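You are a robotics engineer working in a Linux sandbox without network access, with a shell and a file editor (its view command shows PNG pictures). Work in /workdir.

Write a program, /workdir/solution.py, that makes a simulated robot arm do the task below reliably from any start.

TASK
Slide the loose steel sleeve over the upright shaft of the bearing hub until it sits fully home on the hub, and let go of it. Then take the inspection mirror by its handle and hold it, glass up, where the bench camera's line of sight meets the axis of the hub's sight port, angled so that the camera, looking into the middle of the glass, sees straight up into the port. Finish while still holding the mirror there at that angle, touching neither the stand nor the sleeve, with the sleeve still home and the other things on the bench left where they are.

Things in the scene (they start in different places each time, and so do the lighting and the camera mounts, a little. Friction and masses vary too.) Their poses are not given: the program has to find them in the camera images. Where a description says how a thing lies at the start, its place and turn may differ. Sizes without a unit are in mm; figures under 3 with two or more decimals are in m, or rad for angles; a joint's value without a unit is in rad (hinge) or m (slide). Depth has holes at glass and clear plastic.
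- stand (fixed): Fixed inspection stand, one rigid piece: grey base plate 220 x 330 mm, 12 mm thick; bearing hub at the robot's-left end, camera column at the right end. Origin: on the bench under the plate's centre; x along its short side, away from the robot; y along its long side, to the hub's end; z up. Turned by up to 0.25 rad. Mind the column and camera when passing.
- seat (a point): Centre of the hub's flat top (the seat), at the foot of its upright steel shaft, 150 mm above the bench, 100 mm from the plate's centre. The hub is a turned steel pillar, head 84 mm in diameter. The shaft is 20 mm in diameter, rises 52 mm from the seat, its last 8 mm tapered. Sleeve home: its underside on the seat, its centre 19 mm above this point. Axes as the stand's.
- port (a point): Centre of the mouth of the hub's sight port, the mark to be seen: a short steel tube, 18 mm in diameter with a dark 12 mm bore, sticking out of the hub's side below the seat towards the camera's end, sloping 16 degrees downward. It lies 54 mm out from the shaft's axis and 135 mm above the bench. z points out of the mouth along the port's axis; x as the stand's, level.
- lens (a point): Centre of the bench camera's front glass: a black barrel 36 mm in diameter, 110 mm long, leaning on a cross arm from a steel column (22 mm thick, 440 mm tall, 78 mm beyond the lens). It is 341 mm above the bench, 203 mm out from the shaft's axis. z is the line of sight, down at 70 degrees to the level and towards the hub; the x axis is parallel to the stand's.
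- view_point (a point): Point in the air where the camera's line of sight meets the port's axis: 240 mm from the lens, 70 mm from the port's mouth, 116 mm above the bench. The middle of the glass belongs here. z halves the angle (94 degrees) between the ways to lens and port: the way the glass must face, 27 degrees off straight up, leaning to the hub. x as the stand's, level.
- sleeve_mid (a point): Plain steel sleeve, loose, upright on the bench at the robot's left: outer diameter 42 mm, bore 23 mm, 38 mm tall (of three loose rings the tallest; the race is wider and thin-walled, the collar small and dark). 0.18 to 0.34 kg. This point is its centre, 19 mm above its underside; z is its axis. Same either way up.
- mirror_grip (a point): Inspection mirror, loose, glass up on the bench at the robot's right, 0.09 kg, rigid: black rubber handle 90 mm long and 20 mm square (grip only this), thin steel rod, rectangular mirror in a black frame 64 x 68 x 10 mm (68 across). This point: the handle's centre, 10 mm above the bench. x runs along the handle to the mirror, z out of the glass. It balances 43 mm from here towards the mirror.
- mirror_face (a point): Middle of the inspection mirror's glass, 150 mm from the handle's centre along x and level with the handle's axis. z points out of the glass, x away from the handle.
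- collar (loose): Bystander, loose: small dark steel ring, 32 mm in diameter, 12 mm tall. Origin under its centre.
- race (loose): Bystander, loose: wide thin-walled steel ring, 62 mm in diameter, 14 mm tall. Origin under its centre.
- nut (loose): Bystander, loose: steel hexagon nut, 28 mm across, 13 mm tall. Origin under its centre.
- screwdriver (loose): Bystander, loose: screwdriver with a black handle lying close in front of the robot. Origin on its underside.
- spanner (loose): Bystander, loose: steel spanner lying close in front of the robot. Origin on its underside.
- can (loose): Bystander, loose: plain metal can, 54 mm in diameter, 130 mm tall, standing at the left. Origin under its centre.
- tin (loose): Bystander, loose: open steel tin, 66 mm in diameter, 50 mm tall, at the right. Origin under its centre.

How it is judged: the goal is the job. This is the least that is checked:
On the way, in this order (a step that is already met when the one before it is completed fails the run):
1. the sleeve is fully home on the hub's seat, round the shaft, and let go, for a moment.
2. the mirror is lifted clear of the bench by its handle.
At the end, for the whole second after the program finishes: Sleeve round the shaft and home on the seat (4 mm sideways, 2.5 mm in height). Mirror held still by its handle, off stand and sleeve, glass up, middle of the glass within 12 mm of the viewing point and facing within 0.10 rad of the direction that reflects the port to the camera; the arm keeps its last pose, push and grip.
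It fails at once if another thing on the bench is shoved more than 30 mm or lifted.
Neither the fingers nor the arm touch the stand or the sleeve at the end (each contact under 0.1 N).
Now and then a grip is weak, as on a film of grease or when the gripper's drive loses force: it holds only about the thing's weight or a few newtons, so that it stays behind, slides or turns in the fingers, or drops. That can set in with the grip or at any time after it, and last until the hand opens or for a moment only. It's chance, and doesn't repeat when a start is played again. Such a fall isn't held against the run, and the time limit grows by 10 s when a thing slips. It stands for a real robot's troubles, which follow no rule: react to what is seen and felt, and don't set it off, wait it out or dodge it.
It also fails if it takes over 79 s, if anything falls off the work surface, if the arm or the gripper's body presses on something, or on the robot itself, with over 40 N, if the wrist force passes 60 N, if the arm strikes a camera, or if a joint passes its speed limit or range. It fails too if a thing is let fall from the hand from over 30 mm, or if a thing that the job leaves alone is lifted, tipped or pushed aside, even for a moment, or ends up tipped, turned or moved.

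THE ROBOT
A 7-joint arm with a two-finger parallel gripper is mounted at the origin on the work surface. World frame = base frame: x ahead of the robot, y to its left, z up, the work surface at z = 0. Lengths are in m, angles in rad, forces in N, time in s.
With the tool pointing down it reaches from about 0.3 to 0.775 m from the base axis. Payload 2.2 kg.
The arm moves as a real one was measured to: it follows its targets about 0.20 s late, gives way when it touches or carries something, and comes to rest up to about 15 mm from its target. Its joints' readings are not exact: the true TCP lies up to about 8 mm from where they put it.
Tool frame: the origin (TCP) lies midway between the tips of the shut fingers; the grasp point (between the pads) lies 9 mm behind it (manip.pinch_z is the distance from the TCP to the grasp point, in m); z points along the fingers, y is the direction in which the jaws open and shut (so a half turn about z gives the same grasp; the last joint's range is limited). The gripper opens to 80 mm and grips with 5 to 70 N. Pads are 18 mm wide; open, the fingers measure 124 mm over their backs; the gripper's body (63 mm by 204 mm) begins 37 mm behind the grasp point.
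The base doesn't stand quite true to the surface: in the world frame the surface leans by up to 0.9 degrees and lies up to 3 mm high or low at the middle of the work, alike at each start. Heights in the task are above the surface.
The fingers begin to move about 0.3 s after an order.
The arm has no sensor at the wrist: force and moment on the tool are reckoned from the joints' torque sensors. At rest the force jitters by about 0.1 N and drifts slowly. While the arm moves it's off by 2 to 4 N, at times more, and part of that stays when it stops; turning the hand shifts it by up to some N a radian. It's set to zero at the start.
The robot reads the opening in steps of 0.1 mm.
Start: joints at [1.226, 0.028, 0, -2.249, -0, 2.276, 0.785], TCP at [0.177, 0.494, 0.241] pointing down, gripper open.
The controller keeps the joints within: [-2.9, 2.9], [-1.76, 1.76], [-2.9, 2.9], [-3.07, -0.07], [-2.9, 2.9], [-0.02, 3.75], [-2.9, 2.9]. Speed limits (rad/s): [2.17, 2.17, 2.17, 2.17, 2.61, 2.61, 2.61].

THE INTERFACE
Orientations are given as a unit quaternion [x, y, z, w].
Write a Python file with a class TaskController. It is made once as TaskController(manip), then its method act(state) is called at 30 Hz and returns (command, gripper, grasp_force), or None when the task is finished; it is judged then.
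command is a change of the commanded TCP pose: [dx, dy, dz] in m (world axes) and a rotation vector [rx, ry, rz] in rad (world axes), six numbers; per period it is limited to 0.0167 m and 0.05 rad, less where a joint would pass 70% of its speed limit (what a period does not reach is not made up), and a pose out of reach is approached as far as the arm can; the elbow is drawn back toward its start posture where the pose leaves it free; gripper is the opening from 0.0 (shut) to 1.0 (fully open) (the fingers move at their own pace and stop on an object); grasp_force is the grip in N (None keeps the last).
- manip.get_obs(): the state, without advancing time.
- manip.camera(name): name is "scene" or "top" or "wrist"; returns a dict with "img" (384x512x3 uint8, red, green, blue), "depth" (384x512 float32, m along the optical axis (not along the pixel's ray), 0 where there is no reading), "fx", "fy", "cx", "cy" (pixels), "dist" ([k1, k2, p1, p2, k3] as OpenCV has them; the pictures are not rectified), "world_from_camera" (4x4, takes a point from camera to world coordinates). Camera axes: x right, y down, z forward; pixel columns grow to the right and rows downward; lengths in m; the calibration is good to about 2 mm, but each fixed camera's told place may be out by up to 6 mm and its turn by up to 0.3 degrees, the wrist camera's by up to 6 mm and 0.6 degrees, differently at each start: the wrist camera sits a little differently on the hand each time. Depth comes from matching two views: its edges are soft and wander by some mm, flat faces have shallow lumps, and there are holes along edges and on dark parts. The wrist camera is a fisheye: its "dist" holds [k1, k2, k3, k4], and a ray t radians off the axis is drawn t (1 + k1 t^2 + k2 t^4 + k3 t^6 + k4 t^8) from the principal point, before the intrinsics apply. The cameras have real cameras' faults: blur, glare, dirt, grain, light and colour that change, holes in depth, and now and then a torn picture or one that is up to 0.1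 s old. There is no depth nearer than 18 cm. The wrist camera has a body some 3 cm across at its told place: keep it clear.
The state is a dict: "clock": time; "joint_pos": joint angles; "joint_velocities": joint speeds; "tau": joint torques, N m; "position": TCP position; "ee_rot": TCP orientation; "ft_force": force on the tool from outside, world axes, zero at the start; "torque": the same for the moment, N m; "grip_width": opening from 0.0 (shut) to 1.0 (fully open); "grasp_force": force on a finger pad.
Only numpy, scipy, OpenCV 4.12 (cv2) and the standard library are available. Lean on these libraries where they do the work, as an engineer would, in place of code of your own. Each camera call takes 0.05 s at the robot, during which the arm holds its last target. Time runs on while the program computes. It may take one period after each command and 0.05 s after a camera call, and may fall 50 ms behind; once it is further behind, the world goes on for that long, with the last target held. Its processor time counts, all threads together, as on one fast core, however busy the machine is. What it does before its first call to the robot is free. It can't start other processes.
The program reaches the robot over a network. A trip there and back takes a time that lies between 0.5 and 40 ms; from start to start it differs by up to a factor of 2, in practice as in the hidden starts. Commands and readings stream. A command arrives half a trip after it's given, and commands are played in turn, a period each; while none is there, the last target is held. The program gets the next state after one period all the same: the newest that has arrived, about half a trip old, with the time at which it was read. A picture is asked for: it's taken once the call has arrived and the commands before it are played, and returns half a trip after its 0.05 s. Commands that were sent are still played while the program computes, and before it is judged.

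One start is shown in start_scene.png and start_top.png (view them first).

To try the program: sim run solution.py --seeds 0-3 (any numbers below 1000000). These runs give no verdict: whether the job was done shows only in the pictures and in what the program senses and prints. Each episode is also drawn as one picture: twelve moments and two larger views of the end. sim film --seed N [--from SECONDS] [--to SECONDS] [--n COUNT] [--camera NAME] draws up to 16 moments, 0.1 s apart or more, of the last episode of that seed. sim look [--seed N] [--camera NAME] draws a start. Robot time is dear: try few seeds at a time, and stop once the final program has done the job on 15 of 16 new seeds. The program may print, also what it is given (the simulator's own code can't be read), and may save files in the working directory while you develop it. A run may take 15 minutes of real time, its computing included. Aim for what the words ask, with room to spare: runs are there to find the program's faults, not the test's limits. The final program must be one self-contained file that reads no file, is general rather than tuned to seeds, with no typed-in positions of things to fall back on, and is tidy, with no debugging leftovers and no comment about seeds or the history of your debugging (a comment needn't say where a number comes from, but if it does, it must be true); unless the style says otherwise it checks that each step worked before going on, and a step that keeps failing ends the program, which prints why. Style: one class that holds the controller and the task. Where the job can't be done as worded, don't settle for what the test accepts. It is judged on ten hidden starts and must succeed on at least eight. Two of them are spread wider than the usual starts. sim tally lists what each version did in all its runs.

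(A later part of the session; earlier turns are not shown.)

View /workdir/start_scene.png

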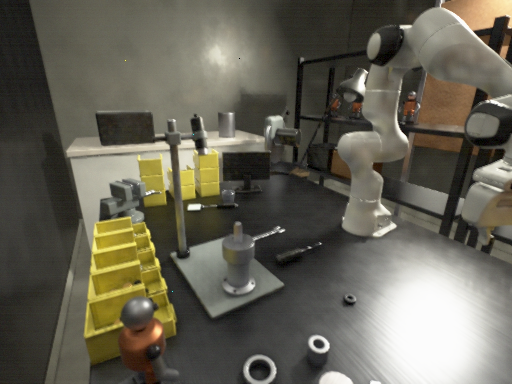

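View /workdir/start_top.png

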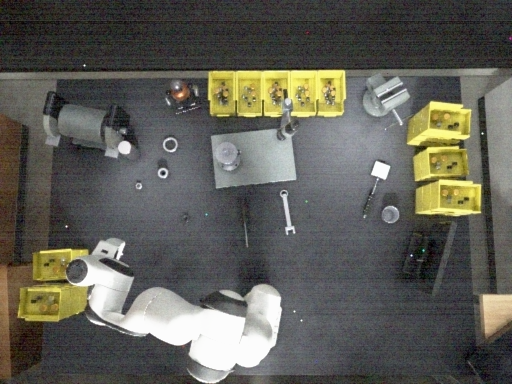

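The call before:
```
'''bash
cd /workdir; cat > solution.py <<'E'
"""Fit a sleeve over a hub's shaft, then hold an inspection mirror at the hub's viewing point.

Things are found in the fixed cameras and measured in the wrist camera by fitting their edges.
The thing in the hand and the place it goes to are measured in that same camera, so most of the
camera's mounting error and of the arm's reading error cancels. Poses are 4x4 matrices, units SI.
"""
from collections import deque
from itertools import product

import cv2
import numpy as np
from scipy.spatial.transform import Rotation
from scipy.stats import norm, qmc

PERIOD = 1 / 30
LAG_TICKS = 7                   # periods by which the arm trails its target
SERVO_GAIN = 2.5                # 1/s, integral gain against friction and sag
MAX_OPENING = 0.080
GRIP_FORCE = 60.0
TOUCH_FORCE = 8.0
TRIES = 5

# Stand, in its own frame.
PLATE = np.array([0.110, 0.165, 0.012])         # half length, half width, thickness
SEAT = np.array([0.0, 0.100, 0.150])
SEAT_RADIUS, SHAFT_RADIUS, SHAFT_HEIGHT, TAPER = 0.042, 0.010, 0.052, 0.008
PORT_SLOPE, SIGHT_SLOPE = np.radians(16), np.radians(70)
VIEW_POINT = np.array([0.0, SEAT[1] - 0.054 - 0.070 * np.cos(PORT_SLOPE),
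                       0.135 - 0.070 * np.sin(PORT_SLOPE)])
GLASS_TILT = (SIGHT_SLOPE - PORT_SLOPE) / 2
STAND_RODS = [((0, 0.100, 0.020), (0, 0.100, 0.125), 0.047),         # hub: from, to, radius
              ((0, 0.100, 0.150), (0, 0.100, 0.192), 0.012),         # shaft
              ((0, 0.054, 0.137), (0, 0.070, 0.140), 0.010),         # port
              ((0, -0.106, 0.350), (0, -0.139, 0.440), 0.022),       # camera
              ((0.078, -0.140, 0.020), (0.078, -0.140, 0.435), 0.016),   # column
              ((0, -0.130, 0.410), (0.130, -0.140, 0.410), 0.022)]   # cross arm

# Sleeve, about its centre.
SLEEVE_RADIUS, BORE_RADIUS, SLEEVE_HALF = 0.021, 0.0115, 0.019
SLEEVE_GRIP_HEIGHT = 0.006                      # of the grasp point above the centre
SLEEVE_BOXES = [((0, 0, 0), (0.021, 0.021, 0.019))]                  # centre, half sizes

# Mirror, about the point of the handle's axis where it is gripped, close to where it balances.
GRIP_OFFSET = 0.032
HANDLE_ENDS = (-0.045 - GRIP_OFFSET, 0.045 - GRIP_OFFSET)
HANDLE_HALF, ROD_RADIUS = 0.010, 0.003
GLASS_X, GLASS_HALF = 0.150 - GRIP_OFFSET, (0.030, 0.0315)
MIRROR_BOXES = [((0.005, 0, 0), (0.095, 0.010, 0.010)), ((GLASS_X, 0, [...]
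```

View /workdir/pics/a.png

```text
  0.0 s  stand at [0.523 0.003], turned -0.20
  0.0 s  mirror at [ 0.469 -0.395], turned -1.25
0 [0.3799 0.3979 0.0227] 0.36 0.11 0.97 19117 [ 0.0062  0.0058 -0.001 ]
  0.0 s  stand at [0.57  0.002], turned 0.13
  0.0 s  mirror at [ 0.41  -0.386], turned -0.82
1 [0.5959 0.254  0.0148] 0.36 0.10 0.95 17981 [ 0.0033 -0.0002 -0.0061]
  0.0 s  stand at [0.544 0.097], turned 0.23
  0.0 s  mirror at [ 0.549 -0.295], turned -0.65
2 [0.3759 0.4018 0.0173] 0.37 0.10 0.96 18035 [ 0.0061  0.0097 -0.0079]
  0.0 s  stand at [0.561 0.062], turned -0.25
  0.0 s  mirror at [ 0.466 -0.389], turned -1.21
3 [0.4199 0.4459 0.018 ] 0.37 0.10 0.95 18075 [ 0.0035  0.0049 -0.0046]
  0.0 s  stand at [ 0.605 -0.041], turned -0.07
  0.0 s  mirror at [ 0.39  -0.339], turned -0.23
4 [0.4799 0.406  0.0195] 0.38 0.09 0.96 18949 [ 0.0077  0.0009 -0.0036]
  0.0 s  stand at [0.641 0.003], turned -0.22
  0.0 s  mirror at [ 0.483 -0.385], turned -0.38
5 [0.5039 0.3979 0.0148] 0.37 0.09 0.95 18117 [ 0.0057  0.0063 -0.0096]
  0.0 s  stand at [ 0.58  -0.038], turned -0.14
  0.0 s  mirror at [ 0.447 -0.357], turned -1.10
6 [0.4598 0.4539 0.0212] 0.37 0.10 0.96 19087 [ 0.0101  0.0041 -0.0043]
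  0.0 s  stand at [0.561 0.01 ], turned -0.12
  0.0 s  mirror at [ 0.424 -0.206], turned -0.62
7 [0.5119 0.2819 0.0186] 0.37 0.10 0.93 18457 [ 0.0072  0.005  -0.0055]
  0.0 s  stand at [ 0.64 -0.03], turned -0.18
  0.0 s  mirror at [ 0.407 -0.253], turned -0.33
8 [0.4479 0.3258 0.0196] 0.35 0.09 0.93 18749 [ 0.0037  0.009  -0.0039]
  0.0 s  stand at [ 0.541 -0.051], turned 0.14
  0.0 s  mirror at [ 0.452 -0.345], turned -1.20
9 [0.5159 0.2579 0.0238] 0.35 0.09 0.91 18564 [0.0055 0.0035 0.001 ]
  0.0 s  stand at [ 0.526 -0.099], turned 0.13
  0.0 s  mirror at [ 0.401 -0.288], turned -1.26
10 [0.5239 0.306  0.0227] 0.35 0.10 0.91 18911 [ 0.0061  0.0021 -0.0001]
  0.0 s  stand at [0.569 0.047], turned -0.23
  0.0 s  mirror at [ 0.406 -0.252], turned -0.55
11 [0.3159 0.2779 0.0184] 0.35 0.10 0.90 18641 [ 0.0039  0.0047 -0.0031]
  0.0 s  stand at [0.573 0.119], turned -0.12
  0.0 s  mirror at [ 0.52  -0.174], turned -0.65
12 [0.5398 0.4819 0.0216] 0.37 0.10 0.94 18264 [ 0.0118  0.0072 -0.0072]
  0.0 s  stand at [0.502 0.038], turned -0.16
  0.0 s  mirror at [ 0.468 -0.382], turned -0.38
13 [0.4719 0.3178 0.0163] 0.37 0.10 0.96 18799 [ 0.0077  0.0082 -0.0089]
  0.0 s  stand at [ 0.604 -0.032], turned 0.18
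  0.0 s  mirror at [ 0.412 -0.24 ], turned -0.91
14 [0.4359 0.4179 0.0256] 0.38 0.10 0.96 19930 [0.0056 0.0046 0.0023]
  0.0 s  stand at [ 0.596 -0.063], turned -0.23
  0.0 s  mirror at [ 0.38  -0.314], turned -0.15
15 [0.5479 0.2739 0.0302] 0.39 0.11 0.98 20084 [0.0042 0.0058 0.0073]
  0.0 s  stand at [ 0.556 -0.047], turned -0.06
  0.0 s  mirror at [ 0.503 -0.297], turned -0.61
16 [0.4759 0.3299 0.0251] 0.38 0.10 0.97 20151 [0.004  0.006  0.0022]
  0.0 s  stand at [ 0.541 -0.087], turned -0.08
  0.0 s  mirror at [ 0.504 -0.326], turned -0.25
17 [0.4679 0.178  0.018 ] 0.38 0.10 0.95 19039 [ 0.007  -0.0008 -0.0042]
  0.0 s  stand at [ 0.569 -0.086], turned -0.21
  0.0 s  mirror at [ 0.413 -0.434], turned -0.50
18 [0.4319 0.2179 0.0072] 0.37 0.09 0.95 17057 [ 0.0062  0.0046 -0.0155]
  0.0 s  stand at [0.527 0.111], turned -0.22
  0.0 s  mirror at [ 0.495 -0.29 ], turned -0.95
19 [0.3639 0.2458 0.0181] 0.36 0.09 0.94 18523 [ 0.0065  0.008  -0.0052]
```

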